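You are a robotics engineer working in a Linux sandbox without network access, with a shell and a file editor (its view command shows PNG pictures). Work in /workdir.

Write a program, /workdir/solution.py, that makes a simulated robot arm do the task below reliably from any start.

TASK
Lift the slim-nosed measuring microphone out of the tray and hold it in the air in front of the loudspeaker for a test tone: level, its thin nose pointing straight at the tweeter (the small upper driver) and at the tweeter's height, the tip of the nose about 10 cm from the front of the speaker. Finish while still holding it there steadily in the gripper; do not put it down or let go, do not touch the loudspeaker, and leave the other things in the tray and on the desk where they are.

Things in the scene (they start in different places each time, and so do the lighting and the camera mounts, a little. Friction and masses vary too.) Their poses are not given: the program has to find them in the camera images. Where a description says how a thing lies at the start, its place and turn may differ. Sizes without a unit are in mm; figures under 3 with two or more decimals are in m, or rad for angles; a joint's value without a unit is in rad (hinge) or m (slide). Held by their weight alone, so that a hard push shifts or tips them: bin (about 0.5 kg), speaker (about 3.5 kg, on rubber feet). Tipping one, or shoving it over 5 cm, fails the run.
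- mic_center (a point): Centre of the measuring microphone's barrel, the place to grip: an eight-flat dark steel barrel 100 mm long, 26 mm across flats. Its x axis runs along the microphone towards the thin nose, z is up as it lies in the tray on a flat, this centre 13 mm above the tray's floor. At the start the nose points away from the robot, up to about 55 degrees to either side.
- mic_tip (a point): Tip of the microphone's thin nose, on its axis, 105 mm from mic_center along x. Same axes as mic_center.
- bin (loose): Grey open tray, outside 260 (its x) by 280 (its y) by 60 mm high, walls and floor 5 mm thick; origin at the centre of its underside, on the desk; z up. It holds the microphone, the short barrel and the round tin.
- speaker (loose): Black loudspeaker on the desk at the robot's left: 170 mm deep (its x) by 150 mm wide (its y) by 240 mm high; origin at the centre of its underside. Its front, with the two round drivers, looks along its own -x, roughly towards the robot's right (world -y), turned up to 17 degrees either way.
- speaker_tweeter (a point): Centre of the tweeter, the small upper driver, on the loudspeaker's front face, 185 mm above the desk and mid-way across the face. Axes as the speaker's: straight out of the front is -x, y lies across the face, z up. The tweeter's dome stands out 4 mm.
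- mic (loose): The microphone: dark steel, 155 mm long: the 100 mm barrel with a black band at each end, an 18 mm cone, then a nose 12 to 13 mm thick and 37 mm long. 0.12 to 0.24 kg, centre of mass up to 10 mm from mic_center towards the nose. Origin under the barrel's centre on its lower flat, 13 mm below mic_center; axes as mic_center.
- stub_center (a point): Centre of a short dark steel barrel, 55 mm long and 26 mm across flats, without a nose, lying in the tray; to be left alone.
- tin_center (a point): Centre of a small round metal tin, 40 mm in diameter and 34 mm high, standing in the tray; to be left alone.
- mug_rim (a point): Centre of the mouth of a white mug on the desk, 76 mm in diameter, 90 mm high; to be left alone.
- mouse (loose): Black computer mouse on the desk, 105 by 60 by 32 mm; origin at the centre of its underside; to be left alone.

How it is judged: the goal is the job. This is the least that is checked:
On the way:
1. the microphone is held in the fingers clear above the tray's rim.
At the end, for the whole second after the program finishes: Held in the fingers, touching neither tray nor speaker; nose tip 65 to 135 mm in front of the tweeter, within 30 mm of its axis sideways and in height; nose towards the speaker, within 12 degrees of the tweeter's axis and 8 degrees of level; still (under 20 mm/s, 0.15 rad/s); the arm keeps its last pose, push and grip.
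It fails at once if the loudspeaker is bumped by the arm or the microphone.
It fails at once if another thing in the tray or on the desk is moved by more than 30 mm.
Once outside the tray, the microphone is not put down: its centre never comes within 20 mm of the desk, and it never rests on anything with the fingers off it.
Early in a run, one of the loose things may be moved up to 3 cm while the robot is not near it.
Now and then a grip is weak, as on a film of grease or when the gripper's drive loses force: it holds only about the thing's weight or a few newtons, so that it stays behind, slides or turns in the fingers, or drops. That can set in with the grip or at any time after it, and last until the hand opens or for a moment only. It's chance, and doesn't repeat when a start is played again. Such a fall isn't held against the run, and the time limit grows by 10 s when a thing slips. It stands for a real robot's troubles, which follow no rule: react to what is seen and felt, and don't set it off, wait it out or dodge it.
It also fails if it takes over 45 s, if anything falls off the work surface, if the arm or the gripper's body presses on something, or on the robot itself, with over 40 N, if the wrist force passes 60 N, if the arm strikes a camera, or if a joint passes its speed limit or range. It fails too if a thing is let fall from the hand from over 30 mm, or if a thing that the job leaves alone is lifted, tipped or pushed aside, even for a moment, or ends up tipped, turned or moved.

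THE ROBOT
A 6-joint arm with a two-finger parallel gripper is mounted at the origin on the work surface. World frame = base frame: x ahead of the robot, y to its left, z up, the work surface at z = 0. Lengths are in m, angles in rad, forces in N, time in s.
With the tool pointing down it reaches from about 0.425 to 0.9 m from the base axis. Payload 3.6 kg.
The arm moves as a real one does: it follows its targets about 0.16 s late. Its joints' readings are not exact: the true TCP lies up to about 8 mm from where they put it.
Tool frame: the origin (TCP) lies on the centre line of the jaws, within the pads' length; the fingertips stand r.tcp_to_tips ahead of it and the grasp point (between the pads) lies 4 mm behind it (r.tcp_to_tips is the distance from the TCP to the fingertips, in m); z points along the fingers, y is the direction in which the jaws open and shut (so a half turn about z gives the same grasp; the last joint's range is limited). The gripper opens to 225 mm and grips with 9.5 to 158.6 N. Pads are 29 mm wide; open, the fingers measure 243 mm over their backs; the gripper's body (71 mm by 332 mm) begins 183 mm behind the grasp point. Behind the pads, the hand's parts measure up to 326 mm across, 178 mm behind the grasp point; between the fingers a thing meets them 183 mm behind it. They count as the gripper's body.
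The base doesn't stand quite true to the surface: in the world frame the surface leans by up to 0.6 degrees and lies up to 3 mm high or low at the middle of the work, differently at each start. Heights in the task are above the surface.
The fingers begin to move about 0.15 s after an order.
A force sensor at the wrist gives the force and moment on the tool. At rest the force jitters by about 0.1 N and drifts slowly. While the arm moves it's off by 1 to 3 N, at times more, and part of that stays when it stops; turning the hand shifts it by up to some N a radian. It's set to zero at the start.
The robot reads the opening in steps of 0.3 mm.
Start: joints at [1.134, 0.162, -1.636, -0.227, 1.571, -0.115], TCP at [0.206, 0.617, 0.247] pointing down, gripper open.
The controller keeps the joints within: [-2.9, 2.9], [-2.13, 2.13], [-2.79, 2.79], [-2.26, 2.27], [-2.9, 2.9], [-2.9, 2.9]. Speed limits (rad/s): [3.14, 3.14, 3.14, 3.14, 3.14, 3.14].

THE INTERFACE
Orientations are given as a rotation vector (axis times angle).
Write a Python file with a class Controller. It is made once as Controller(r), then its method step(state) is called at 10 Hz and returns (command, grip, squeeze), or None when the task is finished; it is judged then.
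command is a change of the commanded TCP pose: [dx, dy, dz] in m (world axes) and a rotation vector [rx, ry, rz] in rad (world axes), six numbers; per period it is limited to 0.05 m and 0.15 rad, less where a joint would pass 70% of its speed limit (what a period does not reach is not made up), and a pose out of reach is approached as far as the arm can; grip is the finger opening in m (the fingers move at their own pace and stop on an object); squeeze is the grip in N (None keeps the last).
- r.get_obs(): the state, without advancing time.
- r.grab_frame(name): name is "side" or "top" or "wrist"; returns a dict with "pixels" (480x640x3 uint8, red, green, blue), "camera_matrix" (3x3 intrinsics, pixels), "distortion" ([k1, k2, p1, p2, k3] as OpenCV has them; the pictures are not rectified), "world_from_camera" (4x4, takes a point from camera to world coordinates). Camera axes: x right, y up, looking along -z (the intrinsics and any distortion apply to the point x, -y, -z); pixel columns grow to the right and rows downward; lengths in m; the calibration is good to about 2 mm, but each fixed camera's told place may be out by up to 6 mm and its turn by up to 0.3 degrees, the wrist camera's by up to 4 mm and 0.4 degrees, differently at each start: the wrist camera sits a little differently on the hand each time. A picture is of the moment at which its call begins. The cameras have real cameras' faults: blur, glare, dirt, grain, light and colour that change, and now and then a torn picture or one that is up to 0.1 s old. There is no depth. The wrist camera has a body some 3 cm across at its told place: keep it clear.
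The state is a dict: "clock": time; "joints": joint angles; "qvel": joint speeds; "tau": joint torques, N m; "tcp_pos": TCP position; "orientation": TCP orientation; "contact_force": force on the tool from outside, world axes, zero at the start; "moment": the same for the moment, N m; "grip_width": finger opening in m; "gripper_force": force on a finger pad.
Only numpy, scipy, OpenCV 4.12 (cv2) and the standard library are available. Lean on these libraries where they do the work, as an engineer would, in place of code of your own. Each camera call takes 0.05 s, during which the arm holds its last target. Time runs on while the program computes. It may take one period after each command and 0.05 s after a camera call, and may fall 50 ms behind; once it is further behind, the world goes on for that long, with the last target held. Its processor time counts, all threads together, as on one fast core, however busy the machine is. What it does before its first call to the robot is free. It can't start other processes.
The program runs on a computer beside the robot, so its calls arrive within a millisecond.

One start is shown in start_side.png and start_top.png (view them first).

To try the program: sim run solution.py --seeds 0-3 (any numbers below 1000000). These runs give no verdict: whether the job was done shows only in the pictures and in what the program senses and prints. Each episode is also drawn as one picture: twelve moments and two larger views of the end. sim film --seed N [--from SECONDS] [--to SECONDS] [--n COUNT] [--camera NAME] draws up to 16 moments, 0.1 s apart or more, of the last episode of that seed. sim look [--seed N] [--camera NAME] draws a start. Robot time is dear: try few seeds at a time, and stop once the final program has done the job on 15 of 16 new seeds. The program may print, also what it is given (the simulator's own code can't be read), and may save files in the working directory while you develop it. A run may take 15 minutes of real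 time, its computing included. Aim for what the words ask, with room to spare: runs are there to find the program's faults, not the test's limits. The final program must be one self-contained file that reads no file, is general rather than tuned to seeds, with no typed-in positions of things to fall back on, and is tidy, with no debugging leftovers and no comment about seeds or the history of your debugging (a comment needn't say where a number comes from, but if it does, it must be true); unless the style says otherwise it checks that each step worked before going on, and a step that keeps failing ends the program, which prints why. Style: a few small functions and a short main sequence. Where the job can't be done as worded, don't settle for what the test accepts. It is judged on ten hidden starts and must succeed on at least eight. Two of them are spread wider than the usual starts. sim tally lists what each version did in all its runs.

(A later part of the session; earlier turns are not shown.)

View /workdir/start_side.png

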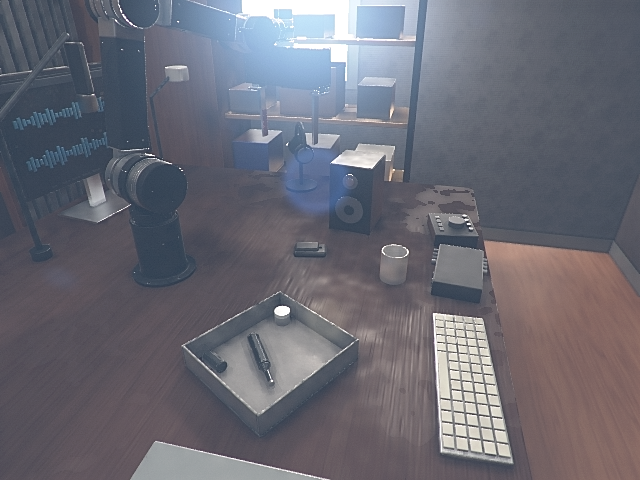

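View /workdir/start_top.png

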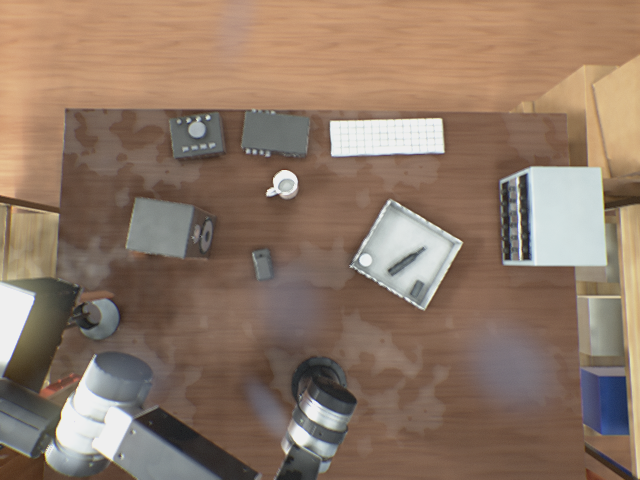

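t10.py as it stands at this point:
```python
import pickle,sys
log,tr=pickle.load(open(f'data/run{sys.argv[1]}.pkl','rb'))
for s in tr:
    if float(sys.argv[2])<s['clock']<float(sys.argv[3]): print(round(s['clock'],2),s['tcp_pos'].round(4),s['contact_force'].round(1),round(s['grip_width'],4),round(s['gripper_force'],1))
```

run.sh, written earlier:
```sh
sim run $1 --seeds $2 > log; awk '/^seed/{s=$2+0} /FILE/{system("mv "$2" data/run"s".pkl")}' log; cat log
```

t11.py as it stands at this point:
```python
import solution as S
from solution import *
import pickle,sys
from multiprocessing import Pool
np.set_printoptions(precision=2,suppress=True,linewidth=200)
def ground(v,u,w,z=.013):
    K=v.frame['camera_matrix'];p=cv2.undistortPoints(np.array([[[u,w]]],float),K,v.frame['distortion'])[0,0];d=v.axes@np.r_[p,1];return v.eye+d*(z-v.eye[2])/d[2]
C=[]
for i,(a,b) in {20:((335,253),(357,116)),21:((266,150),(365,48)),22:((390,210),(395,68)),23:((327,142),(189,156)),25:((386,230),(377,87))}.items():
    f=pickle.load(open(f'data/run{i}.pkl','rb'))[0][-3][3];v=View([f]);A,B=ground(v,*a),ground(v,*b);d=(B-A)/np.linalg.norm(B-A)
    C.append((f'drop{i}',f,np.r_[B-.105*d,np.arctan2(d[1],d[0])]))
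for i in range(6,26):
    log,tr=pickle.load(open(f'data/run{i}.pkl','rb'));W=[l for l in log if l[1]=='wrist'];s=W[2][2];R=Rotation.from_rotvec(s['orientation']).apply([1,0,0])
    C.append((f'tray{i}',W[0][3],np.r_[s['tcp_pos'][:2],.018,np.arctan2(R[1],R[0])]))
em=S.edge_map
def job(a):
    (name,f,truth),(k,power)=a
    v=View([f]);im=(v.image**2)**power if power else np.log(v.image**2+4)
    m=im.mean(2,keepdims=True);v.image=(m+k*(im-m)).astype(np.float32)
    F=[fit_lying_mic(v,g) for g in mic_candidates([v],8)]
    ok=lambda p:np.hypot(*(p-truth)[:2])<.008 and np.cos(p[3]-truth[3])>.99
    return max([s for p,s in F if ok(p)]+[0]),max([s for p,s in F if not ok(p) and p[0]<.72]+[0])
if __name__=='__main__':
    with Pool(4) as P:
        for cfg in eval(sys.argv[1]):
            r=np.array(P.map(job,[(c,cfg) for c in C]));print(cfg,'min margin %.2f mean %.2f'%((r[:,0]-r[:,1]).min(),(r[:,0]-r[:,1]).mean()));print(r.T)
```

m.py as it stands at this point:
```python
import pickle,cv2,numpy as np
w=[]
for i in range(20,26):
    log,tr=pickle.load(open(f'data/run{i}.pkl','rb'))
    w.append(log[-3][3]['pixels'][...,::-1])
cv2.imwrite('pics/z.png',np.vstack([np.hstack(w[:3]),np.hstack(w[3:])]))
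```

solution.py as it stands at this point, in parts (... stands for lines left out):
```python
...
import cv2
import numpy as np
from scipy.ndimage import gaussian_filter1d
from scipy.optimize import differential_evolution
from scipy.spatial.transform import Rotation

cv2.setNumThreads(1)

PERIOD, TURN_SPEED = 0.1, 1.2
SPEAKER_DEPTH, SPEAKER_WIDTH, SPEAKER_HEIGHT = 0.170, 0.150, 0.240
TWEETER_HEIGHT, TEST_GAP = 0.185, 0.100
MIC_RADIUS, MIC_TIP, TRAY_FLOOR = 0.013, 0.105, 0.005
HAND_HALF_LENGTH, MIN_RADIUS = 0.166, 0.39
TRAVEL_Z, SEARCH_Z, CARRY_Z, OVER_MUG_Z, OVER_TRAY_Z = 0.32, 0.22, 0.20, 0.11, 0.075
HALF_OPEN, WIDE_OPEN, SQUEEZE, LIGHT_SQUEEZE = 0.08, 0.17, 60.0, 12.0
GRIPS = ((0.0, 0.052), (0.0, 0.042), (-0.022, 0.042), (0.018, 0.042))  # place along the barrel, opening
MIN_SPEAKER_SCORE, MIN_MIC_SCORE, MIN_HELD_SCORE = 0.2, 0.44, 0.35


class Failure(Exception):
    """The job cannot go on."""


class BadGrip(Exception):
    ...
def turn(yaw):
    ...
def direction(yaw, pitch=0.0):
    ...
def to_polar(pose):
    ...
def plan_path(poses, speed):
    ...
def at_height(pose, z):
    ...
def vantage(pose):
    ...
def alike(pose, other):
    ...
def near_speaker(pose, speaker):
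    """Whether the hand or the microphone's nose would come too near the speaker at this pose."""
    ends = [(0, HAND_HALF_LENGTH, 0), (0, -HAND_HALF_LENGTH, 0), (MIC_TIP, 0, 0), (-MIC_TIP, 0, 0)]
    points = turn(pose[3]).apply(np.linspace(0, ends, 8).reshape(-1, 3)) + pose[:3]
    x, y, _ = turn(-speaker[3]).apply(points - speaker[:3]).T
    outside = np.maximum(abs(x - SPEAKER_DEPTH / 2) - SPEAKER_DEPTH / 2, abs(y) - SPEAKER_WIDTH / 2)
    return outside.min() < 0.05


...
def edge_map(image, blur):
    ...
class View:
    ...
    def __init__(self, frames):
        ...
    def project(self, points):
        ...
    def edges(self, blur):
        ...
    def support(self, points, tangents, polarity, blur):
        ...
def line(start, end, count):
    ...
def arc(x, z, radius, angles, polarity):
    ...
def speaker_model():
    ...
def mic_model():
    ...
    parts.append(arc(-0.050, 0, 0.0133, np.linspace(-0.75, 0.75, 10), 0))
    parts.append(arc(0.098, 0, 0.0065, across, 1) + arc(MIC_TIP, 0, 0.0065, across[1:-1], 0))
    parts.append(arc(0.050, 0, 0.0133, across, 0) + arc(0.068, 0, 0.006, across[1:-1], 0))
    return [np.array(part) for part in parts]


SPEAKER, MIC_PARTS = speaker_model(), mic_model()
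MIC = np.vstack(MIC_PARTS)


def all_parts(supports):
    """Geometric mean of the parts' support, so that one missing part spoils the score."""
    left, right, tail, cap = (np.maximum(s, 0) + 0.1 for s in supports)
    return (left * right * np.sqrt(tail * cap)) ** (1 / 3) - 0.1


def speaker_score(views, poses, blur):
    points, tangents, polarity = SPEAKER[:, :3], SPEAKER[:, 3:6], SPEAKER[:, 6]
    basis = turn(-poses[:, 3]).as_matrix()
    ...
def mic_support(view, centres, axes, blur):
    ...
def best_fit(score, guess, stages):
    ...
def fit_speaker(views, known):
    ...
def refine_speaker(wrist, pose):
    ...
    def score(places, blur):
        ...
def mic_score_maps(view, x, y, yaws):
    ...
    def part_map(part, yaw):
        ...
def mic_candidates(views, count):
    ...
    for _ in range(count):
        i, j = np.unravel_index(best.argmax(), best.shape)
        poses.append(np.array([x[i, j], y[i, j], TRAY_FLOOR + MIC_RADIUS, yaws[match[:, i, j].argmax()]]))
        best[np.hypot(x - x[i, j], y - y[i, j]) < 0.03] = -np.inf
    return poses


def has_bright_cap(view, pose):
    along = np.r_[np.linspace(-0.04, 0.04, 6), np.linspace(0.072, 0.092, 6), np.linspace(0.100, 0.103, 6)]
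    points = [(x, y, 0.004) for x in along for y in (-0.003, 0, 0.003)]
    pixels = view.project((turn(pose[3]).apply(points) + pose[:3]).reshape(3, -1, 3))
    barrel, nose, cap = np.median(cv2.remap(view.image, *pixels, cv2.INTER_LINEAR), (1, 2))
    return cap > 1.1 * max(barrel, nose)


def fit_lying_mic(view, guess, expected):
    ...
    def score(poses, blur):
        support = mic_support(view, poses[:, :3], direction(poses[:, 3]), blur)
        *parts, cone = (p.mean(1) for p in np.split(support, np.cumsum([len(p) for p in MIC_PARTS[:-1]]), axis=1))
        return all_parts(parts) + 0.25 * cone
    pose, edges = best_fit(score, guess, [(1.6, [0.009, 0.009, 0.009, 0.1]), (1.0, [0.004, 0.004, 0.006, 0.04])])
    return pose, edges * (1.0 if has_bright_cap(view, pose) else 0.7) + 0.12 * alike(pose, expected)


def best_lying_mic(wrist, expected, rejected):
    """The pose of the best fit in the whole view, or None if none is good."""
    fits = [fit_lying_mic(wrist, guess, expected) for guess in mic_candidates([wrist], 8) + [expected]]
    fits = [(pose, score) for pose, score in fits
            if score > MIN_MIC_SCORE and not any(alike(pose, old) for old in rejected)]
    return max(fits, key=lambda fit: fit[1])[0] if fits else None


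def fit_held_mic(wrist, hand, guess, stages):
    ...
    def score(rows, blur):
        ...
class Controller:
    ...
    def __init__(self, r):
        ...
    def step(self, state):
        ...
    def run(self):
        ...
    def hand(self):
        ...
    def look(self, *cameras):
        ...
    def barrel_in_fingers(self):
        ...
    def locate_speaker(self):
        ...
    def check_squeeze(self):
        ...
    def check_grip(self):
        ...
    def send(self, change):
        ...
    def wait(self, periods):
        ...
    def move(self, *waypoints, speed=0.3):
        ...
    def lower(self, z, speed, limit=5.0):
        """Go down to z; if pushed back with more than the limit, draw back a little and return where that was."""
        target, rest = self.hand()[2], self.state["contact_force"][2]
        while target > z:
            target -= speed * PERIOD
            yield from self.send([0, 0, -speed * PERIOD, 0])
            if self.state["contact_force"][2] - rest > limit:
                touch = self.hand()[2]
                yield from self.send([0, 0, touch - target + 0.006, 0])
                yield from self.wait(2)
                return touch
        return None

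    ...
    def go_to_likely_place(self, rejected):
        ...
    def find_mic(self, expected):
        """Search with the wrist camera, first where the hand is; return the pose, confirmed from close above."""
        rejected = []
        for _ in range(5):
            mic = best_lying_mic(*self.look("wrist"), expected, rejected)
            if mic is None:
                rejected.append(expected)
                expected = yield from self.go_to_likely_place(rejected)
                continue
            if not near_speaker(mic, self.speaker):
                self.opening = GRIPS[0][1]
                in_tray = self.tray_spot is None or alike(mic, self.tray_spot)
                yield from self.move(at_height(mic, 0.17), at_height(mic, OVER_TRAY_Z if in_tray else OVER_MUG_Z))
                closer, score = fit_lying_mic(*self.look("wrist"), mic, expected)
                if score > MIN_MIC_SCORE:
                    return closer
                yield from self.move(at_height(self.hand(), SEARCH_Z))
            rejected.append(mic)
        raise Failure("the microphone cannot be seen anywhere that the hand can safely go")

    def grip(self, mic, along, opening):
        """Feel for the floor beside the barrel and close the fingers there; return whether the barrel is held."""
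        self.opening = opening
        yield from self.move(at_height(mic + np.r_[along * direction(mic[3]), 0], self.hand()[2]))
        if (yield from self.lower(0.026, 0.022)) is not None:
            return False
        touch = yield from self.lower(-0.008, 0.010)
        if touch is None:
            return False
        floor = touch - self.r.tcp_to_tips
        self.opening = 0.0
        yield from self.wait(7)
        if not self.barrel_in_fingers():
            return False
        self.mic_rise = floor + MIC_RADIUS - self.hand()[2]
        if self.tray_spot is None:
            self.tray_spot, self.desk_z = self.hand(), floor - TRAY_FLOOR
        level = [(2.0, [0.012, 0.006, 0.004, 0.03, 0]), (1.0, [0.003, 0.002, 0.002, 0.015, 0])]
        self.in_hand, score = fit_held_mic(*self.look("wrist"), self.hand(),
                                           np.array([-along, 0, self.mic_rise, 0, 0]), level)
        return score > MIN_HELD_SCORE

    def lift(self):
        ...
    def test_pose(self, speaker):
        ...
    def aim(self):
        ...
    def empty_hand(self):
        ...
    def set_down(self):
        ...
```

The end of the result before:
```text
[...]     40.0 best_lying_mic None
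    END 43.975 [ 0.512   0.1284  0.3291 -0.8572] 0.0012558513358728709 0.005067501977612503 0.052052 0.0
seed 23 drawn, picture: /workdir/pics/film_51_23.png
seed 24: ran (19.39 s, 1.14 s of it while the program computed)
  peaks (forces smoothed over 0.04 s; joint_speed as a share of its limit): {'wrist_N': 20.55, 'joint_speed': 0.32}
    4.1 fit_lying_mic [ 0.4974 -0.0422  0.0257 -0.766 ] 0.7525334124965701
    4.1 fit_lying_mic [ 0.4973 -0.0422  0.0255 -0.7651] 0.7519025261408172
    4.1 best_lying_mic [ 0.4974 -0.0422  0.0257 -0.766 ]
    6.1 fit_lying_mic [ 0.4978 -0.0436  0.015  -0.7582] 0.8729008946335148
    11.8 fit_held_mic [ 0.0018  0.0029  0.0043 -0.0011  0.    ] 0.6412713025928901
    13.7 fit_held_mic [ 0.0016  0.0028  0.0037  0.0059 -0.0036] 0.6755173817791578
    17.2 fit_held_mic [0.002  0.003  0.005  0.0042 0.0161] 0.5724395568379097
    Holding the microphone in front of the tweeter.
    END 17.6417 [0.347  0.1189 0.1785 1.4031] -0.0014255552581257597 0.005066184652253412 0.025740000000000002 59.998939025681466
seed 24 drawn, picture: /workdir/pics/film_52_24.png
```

```bash
cd /workdir; python3 t10.py 22 40.6 42.5; cat > ed.py <<'E'
s=open('solution.py').read()
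def between(a,b,new):
    global s
    i=s.index(a);j=s.index(b,i) if b else len(s);s=s[:i]+new+s[j:]
between('def has_bright_cap','def best_lying_mic','''def cap_contrast(view, poses):
    """Log of how much brighter the cap is than the nose and the barrel, which a shadow cannot imitate."""
    along = np.r_[np.linspace(-0.04, 0.04, 4), np.linspace(0.074, 0.092, 4), np.linspace(0.100, 0.103, 4)]
    points = np.array([(x, y, 0.004) for x in along for y in (-0.004, 0, 0.004)])
    pixels = view.project(points @ turn(-poses[:, 3]).as_matrix() + poses[:, None, :3])
    samples = cv2.remap(view.image, *pixels, cv2.INTER_LINEAR, borderMode=cv2.BORDER_REPLICATE)
    barrel, nose, cap = samples.reshape(len(poses), 3, -1).mean(2).T
    return np.log(cap / np.maximum(barrel, nose))


def fit_lying_mic(view, guess, expected):
    """The microphone's pose near the guess and its score, which is higher where it was expected."""
    def score(poses, blur):
        support = mic_support(view, poses[:, :3], direction(poses[:, 3]), blur)
        *parts, cone = (p.mean(1) for p in np.split(support, np.cumsum([len(p) for p in MIC_PARTS[:-1]]), axis=1))
        return (all_parts(parts) + 0.25 * cone) * np.interp(cap_contrast(view, poses), [0, 0.25, 0.9], [0.65, 1, 1.4])
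    pose, value = best_fit(score, guess, [(1.6, [0.012, 0.012, 0.008, 0.1]), (1.0, [0.004, 0.004, 0.004, 0.04])])
    return pose, value + 0.12 * alike(pose, expected)


''')
open('solution.py','w').write(s)
t=open('t11.py').read()
t=t.replace("fit_lying_mic(v,g)","fit_lying_mic(v,g,np.zeros(4))").replace("<.008","<.006").replace("for i in range(6,26):","for i in range(6,20):")
a=t.index("for i,(a,b)");b=t.index("for i in range(6,20)")
t=t[:a]+'''for name,f,F in pickle.load(open('data/lab.pkl','rb'))[:5]:
    a,b={'20':((335,253),(357,116)),'21':((266,150),(365,48)),'22':((390,210),(395,68)),'23':((327,142),(189,156)),'25':((386,230),(377,87))}[name[4:]]
    v=View([f]);A,B=ground(v,*a),ground(v,*b);d=(B-A)/np.linalg.norm(B-A);C.append((name,f,np.r_[B-.103*d,np.arctan2(d[1],d[0])]))
'''+t[b:]
open('t11.py','w').write(t)
E
python3 ed.py; python3 t11.py "[(1,.5),(2.5,.5)]"; cat > t15.py <<'E'
from solution import *
import pickle
ims=[]
for i in (21,22,23):
    log,tr=pickle.load(open(f'data/run{i}.pkl','rb'))
    W=[l for l in log if l[1]=='wrist' and l[0]>(28 if i==21 else 19)]
    for t,c,s,f in [W[k] for k in {21:(0,1,4,5),22:(0,1,3,5),23:(0,3,4,5)}[i] if k<len(W)]:
        v=View([f]);im=(v.image*16)[...,::-1].clip(0,255).astype(np.uint8);im=cv2.resize(im,None,fx=2,fy=2)
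        F=sorted([fit_lying_mic(v,g,np.zeros(4)) for g in mic_candidates([v],8)],key=lambda f:-f[1]);p=F[0][0]
        print(i,round(t,1),p.round(3),[round(float(f[1]),2) for f in F[:3]]);U,V=v.project(turn(p[3]).apply(MIC[:,:3])+p[:3])
        for u,w in zip(U,V): cv2.circle(im,(int(2*u+1),int(2*w+1)),1,(0,255,0),-1)
        ims.append(cv2.getRectSubPix(im,(440,440),(float(U.mean()*2),float(V.mean()*2))))
ims+= [ims[0]*0]*(12-len(ims))
cv2.imwrite('pics/z.png',np.vstack([np.hstack(ims[k:k+4]) for k in (0,4,8)]))
E
python3 t15.py
```

View /workdir/pics/z.png

```text
40.69 [0.6072 0.1831 0.0116] [ 0.1 -0.2  0.4] 0.042 0.0
40.79 [0.6072 0.1831 0.0106] [-0.1 -0.5  0.4] 0.042 0.0
40.89 [0.6072 0.1831 0.0096] [ 0.  -0.1  0.4] 0.042 0.0
40.99 [0.6072 0.1831 0.0086] [0.2 0.  0.6] 0.042 0.0
41.09 [0.6076 0.1831 0.008 ] [-1.9 -0.3  7.1] 0.042 3.2
41.19 [0.6082 0.1832 0.0079] [-2.4 -0.3  8.8] 0.042 4.5
41.29 [0.6082 0.1832 0.0079] [-2.7 -0.5  8.7] 0.042 4.6
41.39 [0.6082 0.1832 0.0079] [ 2.   3.  13.5] 0.042 6.8
41.49 [0.6081 0.1832 0.0079] [ 2.6  3.8 15.6] 0.042 7.9
41.59 [0.6082 0.183  0.0079] [ 4.8  0.6 16.9] 0.0392 8.2
41.69 [0.6081 0.1829 0.0079] [ 2.2  3.8 18.6] 0.0317 60.7
41.79 [0.6081 0.1829 0.0079] [ 1.6  2.6 18.6] 0.0317 60.0
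41.89 [0.6081 0.1829 0.0079] [ 1.5  2.5 18.5] 0.0317 60.0
41.99 [0.6081 0.1829 0.0079] [ 1.7  2.4 18.6] 0.0317 60.0
42.09 [0.6081 0.1829 0.0079] [ 1.7  2.4 18.5] 0.0317 60.0
42.19 [0.6081 0.1829 0.0079] [ 1.8  2.5 18.4] 0.0317 60.0
42.29 [0.6081 0.1829 0.0079] [ 1.6  2.7 18.6] 0.0317 60.0
42.39 [0.6081 0.1829 0.0079] [ 1.6  2.2 18.4] 0.0317 60.0
42.49 [0.6081 0.1829 0.0079] [ 1.6  2.7 18.6] 0.0317 60.0
(1, 0.5) min margin -0.61 mean 0.09
[[0.65 0.   0.   0.   0.   0.53 0.77 0.89 0.85 0.64 0.82 0.87 0.78 0.61 0.66 0.85 0.86 0.43 0.71]
 [0.5  0.56 0.54 0.46 0.61 0.39 0.46 0.48 0.44 0.51 0.54 0.51 0.48 0.47 0.45 0.46 0.46 0.4  0.5 ]]
(2.5, 0.5) min margin -0.61 mean 0.17
[[0.65 0.62 0.46 0.6  0.   0.51 0.76 0.88 0.84 0.63 0.81 0.85 0.77 0.6  0.66 0.84 0.84 0.41 0.7 ]
 [0.5  0.6  0.4  0.37 0.61 0.47 0.45 0.47 0.39 0.51 0.56 0.54 0.47 0.47 0.46 0.46 0.48 0.38 0.54]]
21 28.7 [ 0.542  0.1    0.029 -0.383] [0.64, 0.51, 0.39]
21 30.9 [ 0.537  0.107  0.014 -0.347] [0.57, 0.45, 0.3]
21 42.7 [0.582 0.093 0.03  2.757] [0.54, 0.54, 0.36]
22 19.1 [0.604 0.207 0.01  1.761] [0.53, 0.33, 0.29]
22 21.2 [0.605 0.205 0.022 1.758] [0.51, 0.35, 0.29]
22 27.8 [0.604 0.205 0.023 1.76 ] [0.47, 0.35, 0.29]
22 34.3 [0.605 0.205 0.024 1.762] [0.48, 0.36, 0.26]
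23 19.4 [ 0.636  0.108  0.015 -0.013] [0.57, 0.41, 0.4]
23 32.5 [ 0.633  0.116  0.026 -0.07 ] [0.53, 0.43, 0.38]
23 38.8 [ 0.634  0.109  0.019 -0.047] [0.52, 0.42, 0.36]
23 40.0 [ 0.635  0.123  0.019 -0.116] [0.55, 0.41, 0.4]
```

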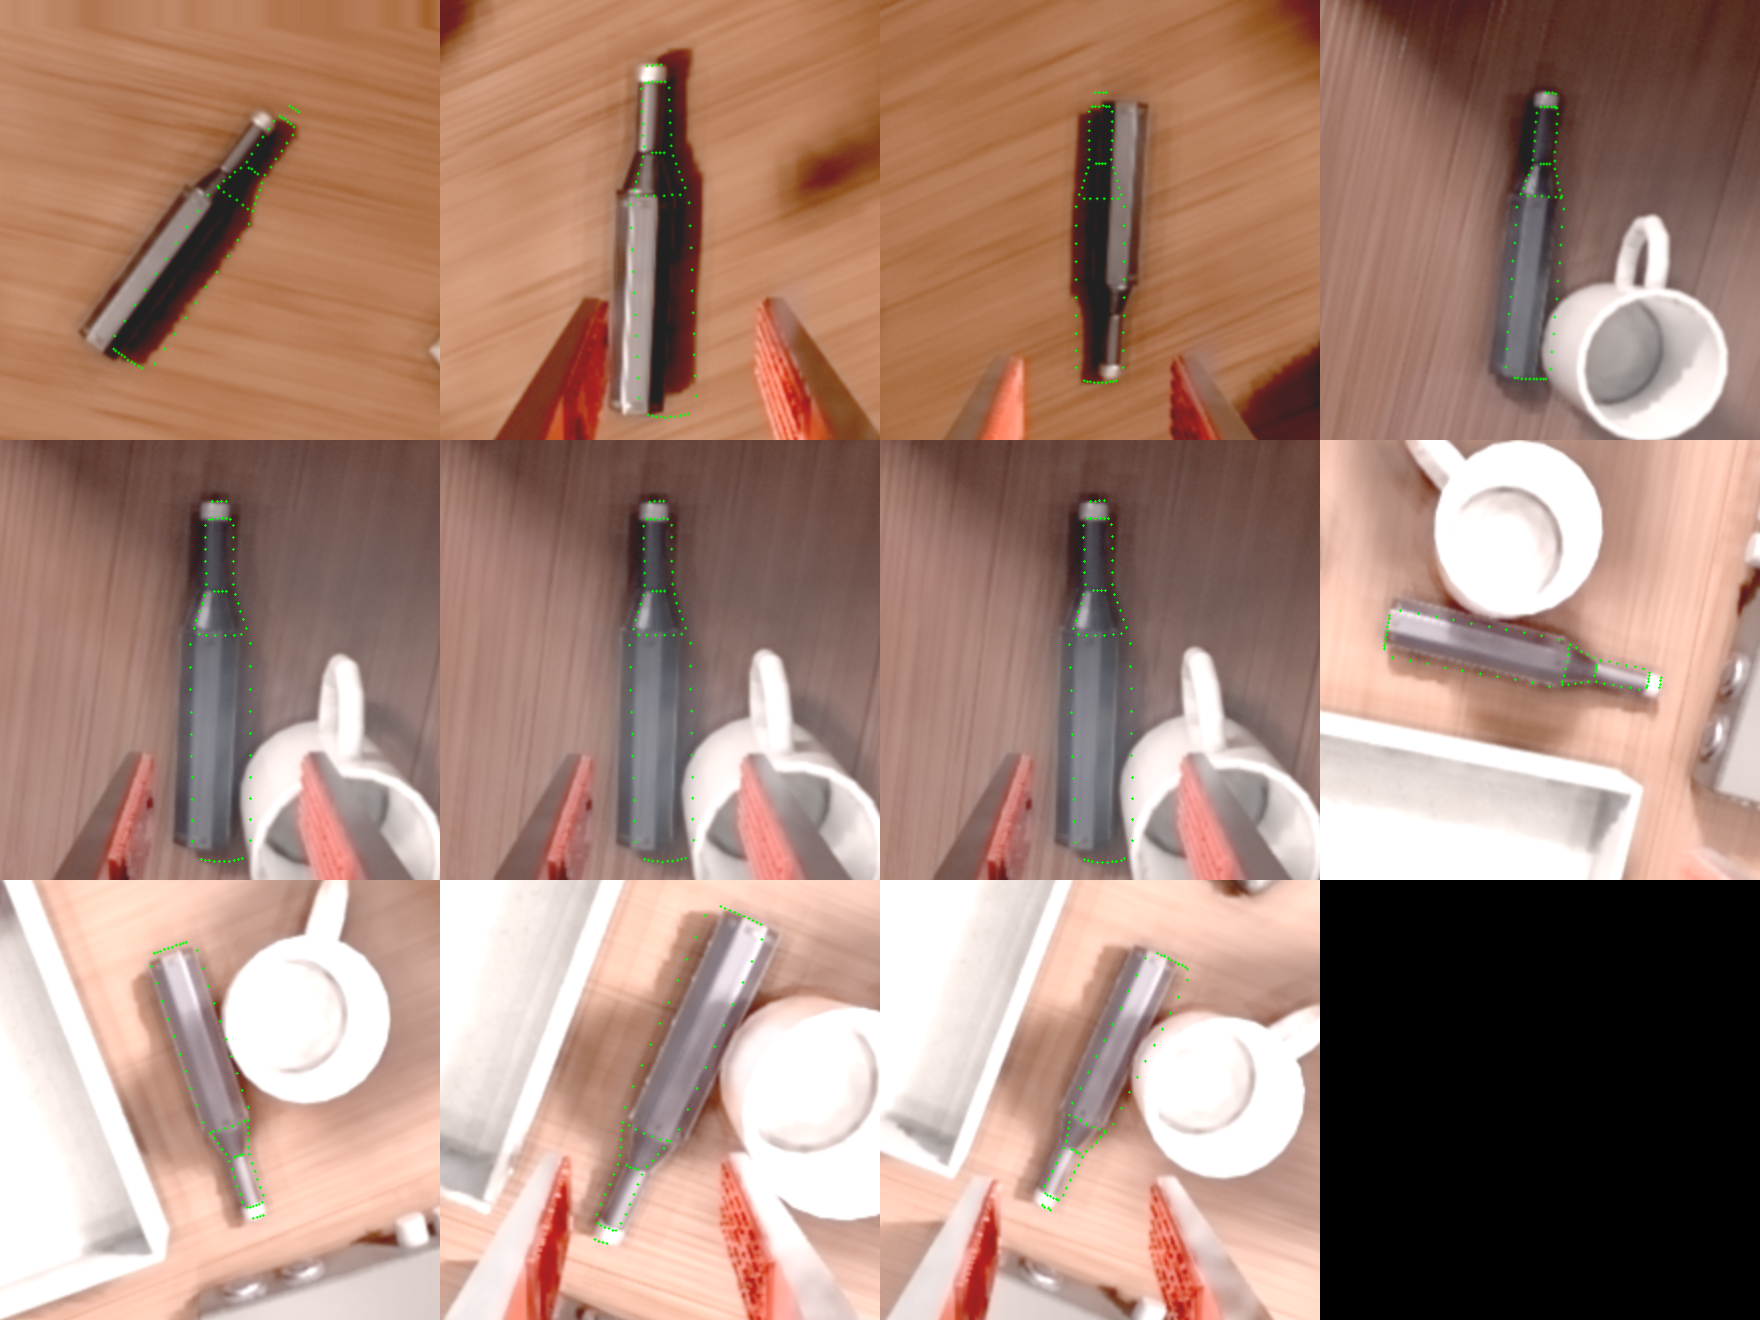

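```bash
cd /workdir; cat > ed.py <<'E'
s=open('solution.py').read()
def between(a,b,new):
    global s
    i=s.index(a);j=s.index(b,i) if b else len(s);s=s[:i]+new+s[j:]
def rep(a,b):
    global s
    assert a in s,a
    s=s.replace(a,b)
between('def cap_contrast','def best_lying_mic','''def shine(view, poses, blur):
    """What a shadow cannot imitate: the top flat's ridges, and a cap brighter than the rest and than the ground."""
    basis, centres = turn(-poses[:, 3]).as_matrix(), poses[:, None, :3]
    ridges = view.support(RIDGES[:, :3] @ basis + centres, RIDGES[:, 3:6] @ basis, 0, blur).mean(1)
    samples = cv2.remap(view.image, *view.project(PATCHES @ basis + centres), cv2.INTER_LINEAR,
                        borderMode=cv2.BORDER_REPLICATE)
    barrel, nose, cap, ground = np.log(samples.reshape(len(poses), 4, -1).mean(2)).T
    factor = np.interp(cap - np.maximum(barrel, nose), [0, 0.2], [0.65, 1])
    return factor, 0.2 * np.maximum(ridges, 0) + np.interp(cap - ground, [0, 0.3], [0, 0.2])


def fit_lying_mic(view, guess, expected):
    """The microphone's pose near the guess and its score, which is higher where it was expected."""
    def score(poses, blur):
        support = mic_support(view, poses[:, :3], direction(poses[:, 3]), blur)
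        *parts, cone = (p.mean(1) for p in np.split(support, np.cumsum([len(p) for p in MIC_PARTS[:-1]]), axis=1))
        factor, bonus = shine(view, poses, blur)
        return factor * (all_parts(parts) + 0.25 * cone + bonus)
    pose, value = best_fit(score, guess, [(1.6, [0.014, 0.014, 0.008, 0.12]), (1.0, [0.004, 0.004, 0.004, 0.04])])
    return pose, value + 0.12 * alike(pose, expected)


''')
rep('''MIC = np.vstack(MIC_PARTS)
''','''MIC = np.vstack(MIC_PARTS)
RIDGES = np.vstack([line((-0.045, y, MIC_RADIUS), (0.045, y, MIC_RADIUS), 8) for y in (-0.0054, 0.0054)])
PATCHES = np.array(  # nine points each on the barrel, the nose, the cap and the ground around the cap
    [(x, y, 0.004) for x in (-0.03, 0, 0.03, 0.075, 0.083, 0.091, 0.100, 0.1015, 0.103) for y in (-0.004, 0, 0.004)]
    + [(0.1015 + 0.012 * np.cos(a), 0.012 * np.sin(a), 0.004) for a in np.linspace(-1.6, 1.6, 9)])
''')
rep('''touch - target + 0.006, 0])
                yield from self.wait(2)''','''touch - target + 0.012, 0])
                yield from self.wait(4)''')
rep('''        floor = touch - self.r.tcp_to_tips
''','''        floor = touch - self.r.tcp_to_tips
        yield from self.move(at_height(self.hand(), touch + 0.0025))
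''')
rep("close the fingers there;","close just clear of it;")
between('    ends = [(0, HAND','    x, y, _ = turn','''    corners = [(x, y, 0) for x in (-HAND_HALF_WIDTH, HAND_HALF_WIDTH) for y in (-HAND_HALF_LENGTH, HAND_HALF_LENGTH)]
    spokes = np.linspace(0, corners + [(0.13, 0, 0), (-0.13, 0, 0)], 8).reshape(-1, 3)
    points = turn(pose[3]).apply(spokes) + pose[:3]
''')
rep("outside.min() < 0.05","outside.min() < 0.02")
rep("HAND_HALF_LENGTH, MIN_RADIUS = 0.166, 0.39","HAND_HALF_LENGTH, HAND_HALF_WIDTH, MIN_RADIUS = 0.166, 0.036, 0.39")
between('            if not near_speaker(mic, self.speaker):','        raise Failure("the microphone cannot be seen','''            if near_speaker(mic, self.speaker):
                raise Failure("the microphone lies too near the speaker to be gripped")
            self.opening = GRIPS[0][1]
            in_tray = self.tray_spot is None or alike(mic, self.tray_spot)
            yield from self.move(at_height(mic, 0.17), at_height(mic, OVER_TRAY_Z if in_tray else OVER_MUG_Z))
            closer, score = fit_lying_mic(*self.look("wrist"), mic, expected)
            if score > MIN_MIC_SCORE:
                return closer
            rejected.append(mic)
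            yield from self.move(at_height(self.hand(), SEARCH_Z))
''')
rep("the microphone cannot be seen anywhere that the hand can safely go","the microphone cannot be found")
open('solution.py','w').write(s)
E
python3 ed.py; python3 t11.py "[(1,.5),(2.5,.5)]"; python3 t15.py
```

View /workdir/pics/z.png

```text
(1, 0.5) min margin 0.05 mean 0.23
[[0.81 0.78 0.74 0.76 0.73 0.7  0.95 1.03 1.04 0.88 0.96 0.95 0.9  0.71 0.85 0.84 0.98 0.62 0.87]
 [0.74 0.71 0.46 0.49 0.68 0.54 0.74 0.6  0.59 0.66 0.69 0.57 0.61 0.62 0.63 0.66 0.63 0.39 0.67]]
(2.5, 0.5) min margin 0.05 mean 0.23
[[0.85 0.83 0.81 0.83 0.8  0.67 0.93 1.01 1.03 0.86 0.96 0.93 0.89 0.68 0.85 0.84 0.96 0.58 0.86]
 [0.77 0.69 0.61 0.58 0.69 0.54 0.75 0.58 0.58 0.56 0.69 0.61 0.62 0.62 0.64 0.66 0.61 0.4  0.64]]
21 28.7 [ 0.542  0.119  0.013 -0.403] [0.77, 0.64, 0.45]
21 30.9 [ 0.538  0.108  0.015 -0.29 ] [0.69, 0.56, 0.54]
21 42.7 [ 0.538  0.123  0.015 -0.408] [0.76, 0.5, 0.46]
22 19.1 [0.604 0.207 0.01  1.759] [0.8, 0.56, 0.48]
22 21.2 [0.605 0.205 0.023 1.757] [0.79, 0.46, 0.46]
22 27.8 [0.605 0.205 0.024 1.765] [0.76, 0.47, 0.47]
22 34.3 [0.605 0.205 0.024 1.763] [0.76, 0.47, 0.47]
23 19.4 [ 0.634  0.113  0.022 -0.067] [0.83, 0.53, 0.51]
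23 32.5 [ 0.633  0.115  0.026 -0.063] [0.81, 0.53, 0.53]
23 38.8 [ 0.634  0.115  0.017 -0.057] [0.73, 0.53, 0.43]
23 40.0 [ 0.631  0.115  0.03  -0.064] [0.8, 0.55, 0.39]
```

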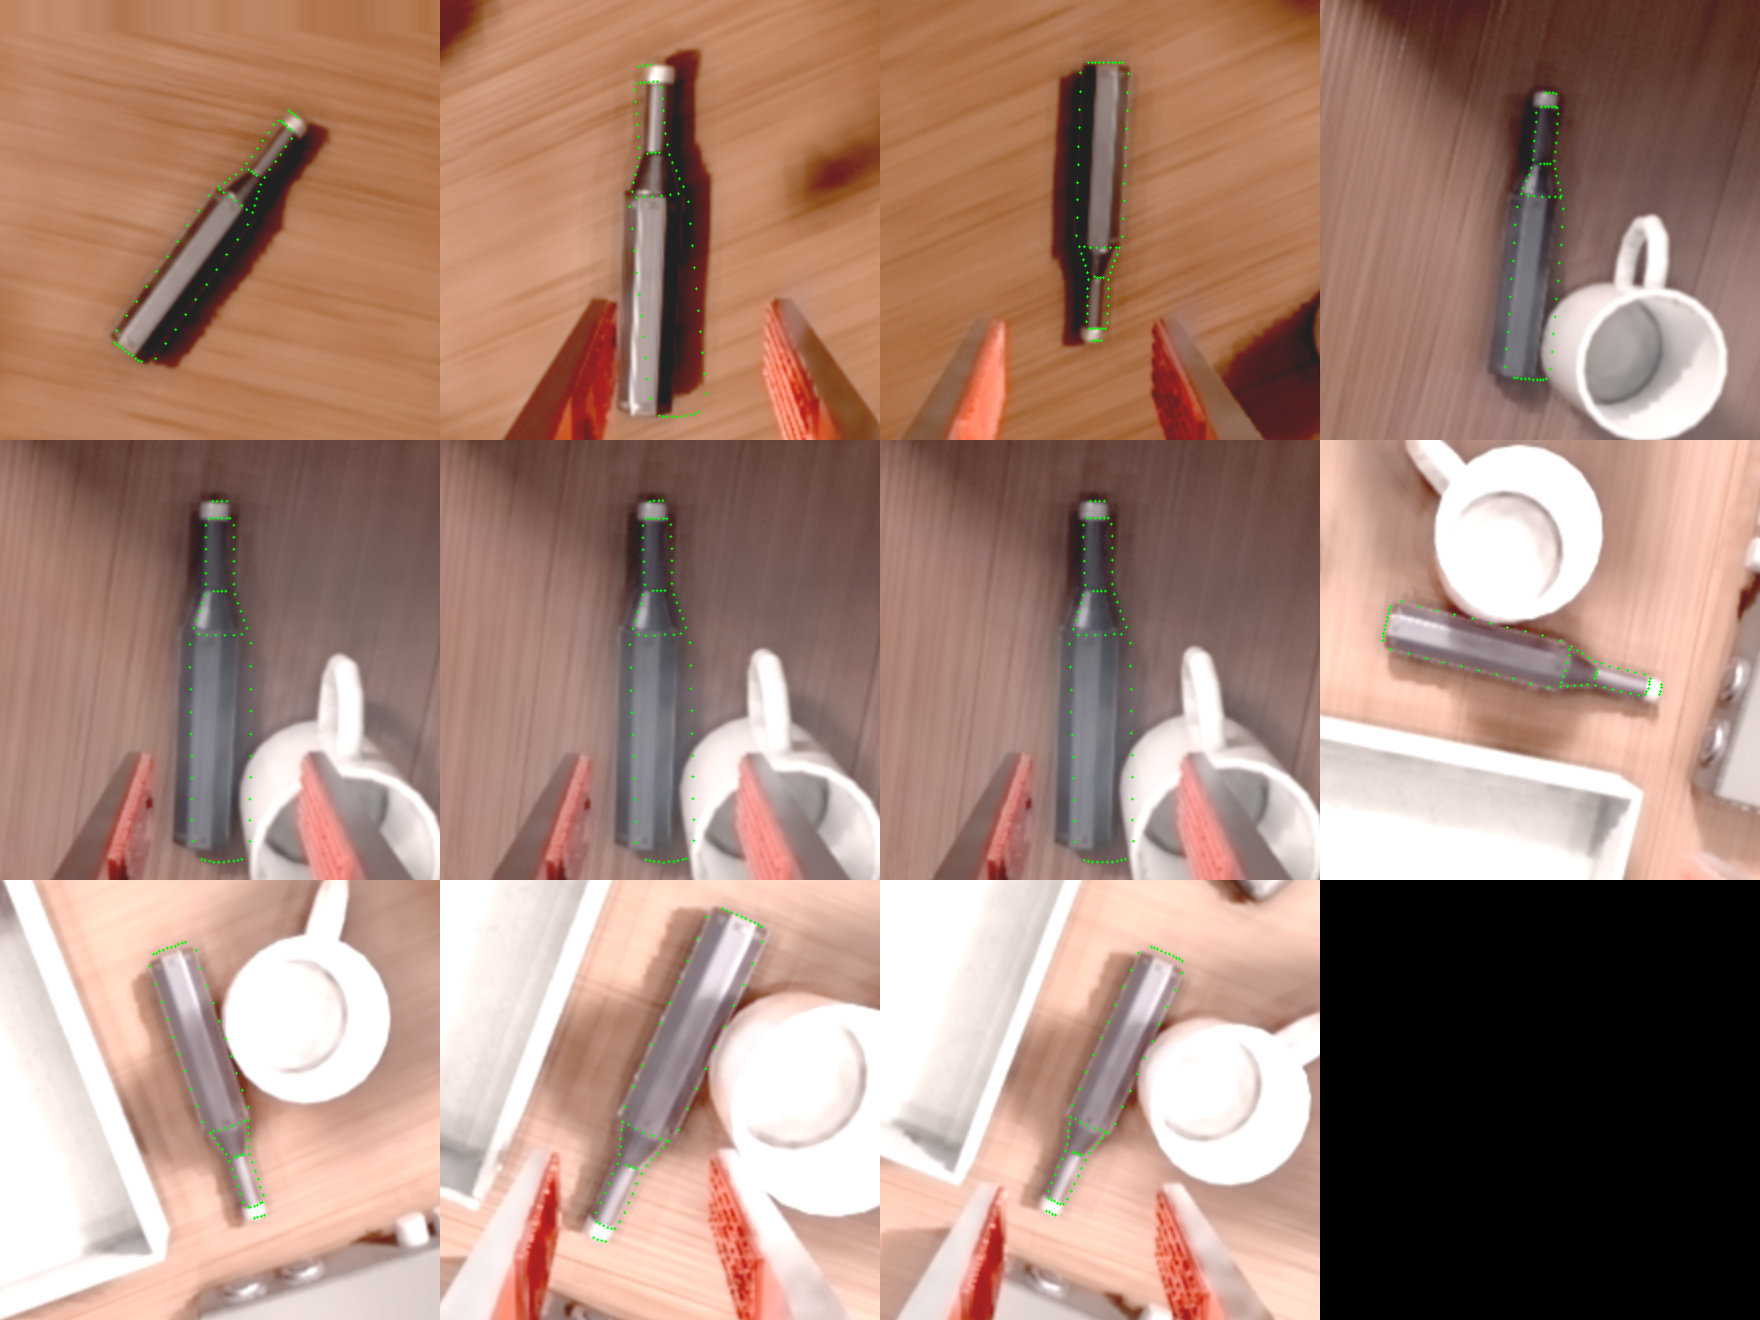

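```bash
cd /workdir; sed -i 's/0.2, 0.44, 0.35/0.2, 0.6, 0.35/' solution.py; sed -i 's/o\[1\]<.38/o[1]<.6/' harness.txt
for p in "18 2.2" "20 1.0" "21 1.4" "26 0.6"; do set -- $p; (cat solution.py harness.txt inj_drop.txt; echo "DELAY=$2;STOP=0") > dev_drop.py; sh run.sh dev_drop.py $1 | grep -vE "fit_speaker|refine|FILE|printed|^1 run"; done; python3 t10.py 20 10.5 13.6
```

```text
seed 18: stopped at 45.00 s: out of time (45.0 s, 5.14 s of it while the program computed)
  peaks (forces smoothed over 0.04 s; joint_speed as a share of its limit): {'wrist_N': 19.37, 'joint_speed': 0.33}
    4.1 fit_lying_mic [ 0.465  -0.092   0.0237 -0.1433] 0.770326005680308
    4.1 fit_lying_mic [ 0.4644 -0.0917  0.0209 -0.1536] 0.7847267598903716
    4.1 best_lying_mic [ 0.4644 -0.0917  0.0209 -0.1536]
    6.4 fit_lying_mic [ 0.4648 -0.0931  0.0214 -0.153 ] 0.9412266505550092
    13.0 fit_held_mic [ 0.0014 -0.0014  0.0041 -0.0029  0.    ] 0.5444870674982667
    14.9 fit_held_mic [ 0.0022 -0.0012  0.0051 -0.0057 -0.05  ] 0.6577637299584845
    At 18.2 s the barrel has slipped from between the pads.
    20.0 best_lying_mic None
    23.0 fit_lying_mic [0.6347 0.2174 0.0268 1.7721] 0.8964741608151469
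    23.0 fit_lying_mic [0.6324 0.17   0.0193 1.631 ] 0.6326955673872215
    23.0 fit_lying_mic [0.6323 0.17   0.019  1.6311] 0.6328456222256066
    23.0 best_lying_mic [0.6347 0.2174 0.0268 1.7721]
    25.2 fit_lying_mic [0.6346 0.2169 0.0201 1.7739] 0.7391162275084445
    At 27.3 s the fingers did not get hold of the barrel.
    29.3 fit_lying_mic [0.6437 0.2198 0.0228 1.8611] 0.9166711400133143
    29.3 fit_lying_mic [ 0.3813 -0.0182  0.0109  1.4319] 0.6179057888913445
    29.3 fit_lying_mic [0.6435 0.2197 0.0235 1.8593] 0.916968920039579
    29.3 best_lying_mic [0.6435 0.2197 0.0235 1.8593]
    31.5 fit_lying_mic [0.6436 0.2195 0.0197 1.8604] 0.860045426994753
    At 39.6 s the fingers did not get hold of the barrel.
    41.9 fit_lying_mic [0.6412 0.2179 0.0298 1.8282] 0.9268500022961248
    41.9 fit_lying_mic [0.6483 0.2221 0.0231 1.9057] 0.9509206367242881
    41.9 best_lying_mic [0.6483 0.2221 0.0231 1.9057]
    END 44.0417 [0.6502 0.2211 0.1179 1.9078] -0.00029471300898341584 0.0006294718164621127 0.052052 0.0
    44.3 fit_lying_mic [0.6482 0.2219 0.0197 1.9072] 0.9063611558266799
seed 18 drawn, picture: /workdir/pics/film_53_18.png
seed 20: ran (37.85 s, 2.8 s of it while the program computed)
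  peaks (forces smoothed over 0.04 s; joint_speed as a share of its limit): {'wrist_N': 52.33, 'joint_speed': 0.34}
    4.5 fit_lying_mic [ 0.4412 -0.1368  0.0225  1.0436] 1.1148776503831987
    4.5 fit_lying_mic [ 0.4659 -0.0968  0.025  -2.1291] 0.6073836304883206
    4.5 best_lying_mic [ 0.4412 -0.1368  0.0225  1.0436]
    6.8 fit_lying_mic [ 0.4417 -0.1382  0.0196  1.0381] 1.1429819780683572
    13.6 fit_held_mic [-0.0003 -0.0011  0.0037 -0.0345  0.    ] 0.5760112720858565
    15.4 fit_held_mic [-0.0002 -0.0002  0.0042 -0.0098 -0.0134] 0.70323690927277
    At 17.4 s the barrel has slipped from between the pads.
    19.2 fit_lying_mic [0.469  0.0481 0.0154 1.2442] 0.8522063441196979
    19.2 best_lying_mic [0.469  0.0481 0.0154 1.2442]
    21.6 fit_lying_mic [0.4746 0.0464 0.0141 1.2853] 0.8281743509895825
    30.5 fit_held_mic [-0.0004 -0.0011  0.0038 -0.0355  0.    ] 0.49393142237224513
    32.3 fit_held_mic [-0.0007 -0.0003  0.001  -0.0105 -0.0591] 0.6922829614745246
    34.5 fit_held_mic [-0.0006 -0.0002  0.0014 -0.0106 -0.0521] 0.622539108308653
    35.7 fit_held_mic [-0.0008  0.0004  0.0018 -0.0106 -0.0493] 0.6096154565198554
    Holding the microphone in front of the tweeter.
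    END 36.1 [0.4652 0.1222 0.1841 1.3195] -0.0006482990894172832 0.00036667400580946315 0.025740000000000002 59.9957425284083
seed 20 drawn, picture: /workdir/pics/film_54_20.png
seed 21: ran (43.41 s, 4.61 s of it while the program computed)
  peaks (forces smoothed over 0.04 s; joint_speed as a share of its limit): {'wrist_N': 52.56, 'joint_speed': 0.45}
    4.7 fit_lying_mic [ 0.5599 -0.2146  0.0164 -1.4685] 0.9520019722230121
    4.7 fit_lying_mic [ 0.4198 -0.1984  0.03   -2.2076] 0.7002671204735159
    4.7 fit_lying_mic [ 0.56   -0.2145  0.0161 -1.4671] 0.9519560128753392
    4.7 best_lying_mic [ 0.5599 -0.2146  0.0164 -1.4685]
    6.8 fit_lying_mic [ 0.561  -0.2158  0.0205 -1.4731] 1.0034509125153246
    13.3 fit_held_mic [ 0.0015 -0.0015  0.0012  0.0022  0.    ] 0.5626130181028404
    15.2 fit_held_mic [ 0.0019 -0.0011  0.0022  0.0029  0.0215] 0.6494711436583506
    At 17.6 s the barrel has slipped from between the pads.
    19.4 best_lying_mic None
    23.5 fit_lying_mic [ 0.601   0.1548  0.0217 -0.3136] 0.8065289919794371
    23.5 fit_lying_mic [ 0.6006  0.1543  0.0137 -0.3028] 0.8082418564271575
    23.5 best_lying_mic [ 0.6006  0.1543  0.0137 -0.3028]
    25.7 fit_lying_mic [ 0.602   0.155   0.0148 -0.3514] 0.8368547398408799
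    34.6 fit_held_mic [ 0.0006 -0.0018  0.0028  0.0057  0.    ] 0.5399021451125413
    36.5 fit_held_mic [ 0.0005 -0.0011  0.0013  0.0026 -0.0322] 0.630192946565027
    39.9 fit_held_mic [ 0.0007 -0.0016  0.0018  0.0008  0.0482] 0.5461476962082088
    41.2 fit_held_mic [ 0.0005 -0.0013  0.0027  0.0276  0.0682] 0.5316272248358777
    Holding the microphone in front of the tweeter.
    END 41.6583 [0.413  0.2088 0.1866 1.4725] 0.00018809881736615072 -0.0013713442880629815 0.025740000000000002 59.97380176617298
seed 21 drawn, picture: /workdir/pics/film_55_21.png
seed 26: ran (38.94 s, 2.99 s of it while the program computed)
  peaks (forces smoothed over 0.04 s; joint_speed as a share of its limit): {'wrist_N': 26.02, 'joint_speed': 0.34}
    4.9 fit_lying_mic [ 0.4057 -0.2245  0.0192 -0.0185] 0.6808357467985956
    4.9 fit_lying_mic [ 0.4077 -0.2443  0.0298 -0.0323] 0.6618211474172495
    4.9 best_lying_mic [ 0.4057 -0.2245  0.0192 -0.0185]
    7.2 fit_lying_mic [ 0.4061 -0.227   0.0176 -0.0543] 0.9010592633869704
    14.2 fit_held_mic [ 0.001   0.0006  0.0035 -0.0111  0.    ] 0.5753255598247051
    16.1 fit_held_mic [ 0.0015  0.0005  0.004  -0.0122 -0.0402] 0.6281326202417605
    At 17.6 s the barrel has slipped from between the pads.
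    19.4 fit_lying_mic [ 0.4357 -0.1814  0.0173  0.3821] 0.9719818309557079
    19.4 best_lying_mic [ 0.4357 -0.1814  0.0173  0.3821]
    22.0 fit_lying_mic [ 0.4364 -0.1805  0.018   0.3801] 0.9911961948332638
    30.6 fit_held_mic [ 0.0019  0.0006  0.003  -0.0126  0.    ] 0.5731101085612964
    32.5 fit_held_mic [ 0.0022  0.0003  0.0033 -0.0132  0.0432] 0.7007506275420181
    35.6 fit_held_mic [ 0.0021  0.0007  0.0039 -0.014   0.0435] 0.727007319426371
    36.8 fit_held_mic [ 0.0017  0.0013  0.0038 -0.0165  0.0444] 0.7244659443903301
    Holding the microphone in front of the tweeter.
    END 37.1917 [0.5148 0.1595 0.1815 1.8099] -0.003213983884902033 0.0004978411082230752 0.025740000000000002 59.65969660319388
seed 26 drawn, picture: /workdir/pics/film_56_26.png
10.58 [ 0.4418 -0.1376  0.0214] [ 0.3 -0.1  0.4] 0.0521 0.0
10.68 [ 0.4418 -0.1376  0.0204] [0.3 0.1 0.3] 0.0521 0.0
10.78 [ 0.4418 -0.1376  0.0194] [0.2 0.2 0.3] 0.0521 0.0
10.88 [ 0.4418 -0.1376  0.0184] [ 0.1 -0.   0.5] 0.0521 0.0
10.98 [ 0.4418 -0.1376  0.0174] [0.  0.1 0.2] 0.0521 0.0
11.08 [ 0.4418 -0.1376  0.0164] [-0.1 -0.1  0.4] 0.0521 0.0
11.18 [ 0.4418 -0.1375  0.0154] [0.2 0.1 0.5] 0.0521 0.0
11.28 [ 0.4418 -0.1375  0.0144] [0.  0.1 0.5] 0.0521 0.0
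11.38 [ 0.4418 -0.1376  0.0134] [ 0.4 -0.1  0.5] 0.0521 0.0
11.48 [ 0.4418 -0.1376  0.0124] [ 0.3 -0.2  0.4] 0.0521 0.2
11.58 [ 0.4429 -0.1381  0.0124] [-5.4  3.  24.1] 0.0521 11.8
11.68 [ 0.4436 -0.1384  0.0124] [-2.3  1.8 19.5] 0.0521 10.4
11.78 [ 0.4388 -0.1361  0.013 ] [-1.6  1.4 -1.1] 0.0521 0.0
11.88 [ 0.4379 -0.1356  0.0157] [0.1 0.3 0.4] 0.0521 0.0
11.98 [ 0.4393 -0.1363  0.0181] [ 0.1 -0.   0.5] 0.0521 0.0
12.08 [ 0.4403 -0.1368  0.0194] [0.1 0.1 0.5] 0.0521 0.0
12.18 [ 0.441  -0.1372  0.0202] [ 0.  -0.3  0.2] 0.0521 0.0
12.28 [ 0.4412 -0.1373  0.0204] [-0.   0.1 -0. ] 0.0521 0.0
12.38 [ 0.4412 -0.1372  0.0204] [ 0.2 -0.2  0.2] 0.0521 0.0
12.48 [ 0.4426 -0.138   0.0209] [-0.2  0.  -0. ] 0.0521 0.0
12.58 [ 0.4441 -0.1387  0.0205] [0.1 0.  0.2] 0.0521 0.0
12.68 [ 0.4447 -0.139   0.0197] [ 0.2  0.1 -0. ] 0.0521 0.0
12.78 [ 0.4447 -0.139   0.0191] [0.6 0.2 0.3] 0.0521 0.0
12.88 [ 0.4435 -0.1384  0.018 ] [ 0.   0.2 -0.1] 0.0521 0.0
12.98 [ 0.4427 -0.138   0.0173] [ 0.2 -0.1  0.1] 0.0521 0.0
13.08 [ 0.4423 -0.1378  0.017 ] [ 0.3  0.3 -0.2] 0.0492 0.0
13.18 [ 0.4421 -0.1377  0.0168] [ 0.3  0.2 -0.3] 0.0375 0.0
13.28 [ 0.442  -0.1377  0.0168] [-0.6  0.6  0.2] 0.0257 60.3
13.38 [ 0.442  -0.1377  0.0168] [ 0.   0.3 -0.4] 0.0257 60.0
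13.48 [ 0.442  -0.1377  0.0168] [ 0.2  0.2 -0.3] 0.0257 60.0
13.58 [ 0.442  -0.1377  0.0168] [ 0.2  0.1 -0.3] 0.0257 60.0
```

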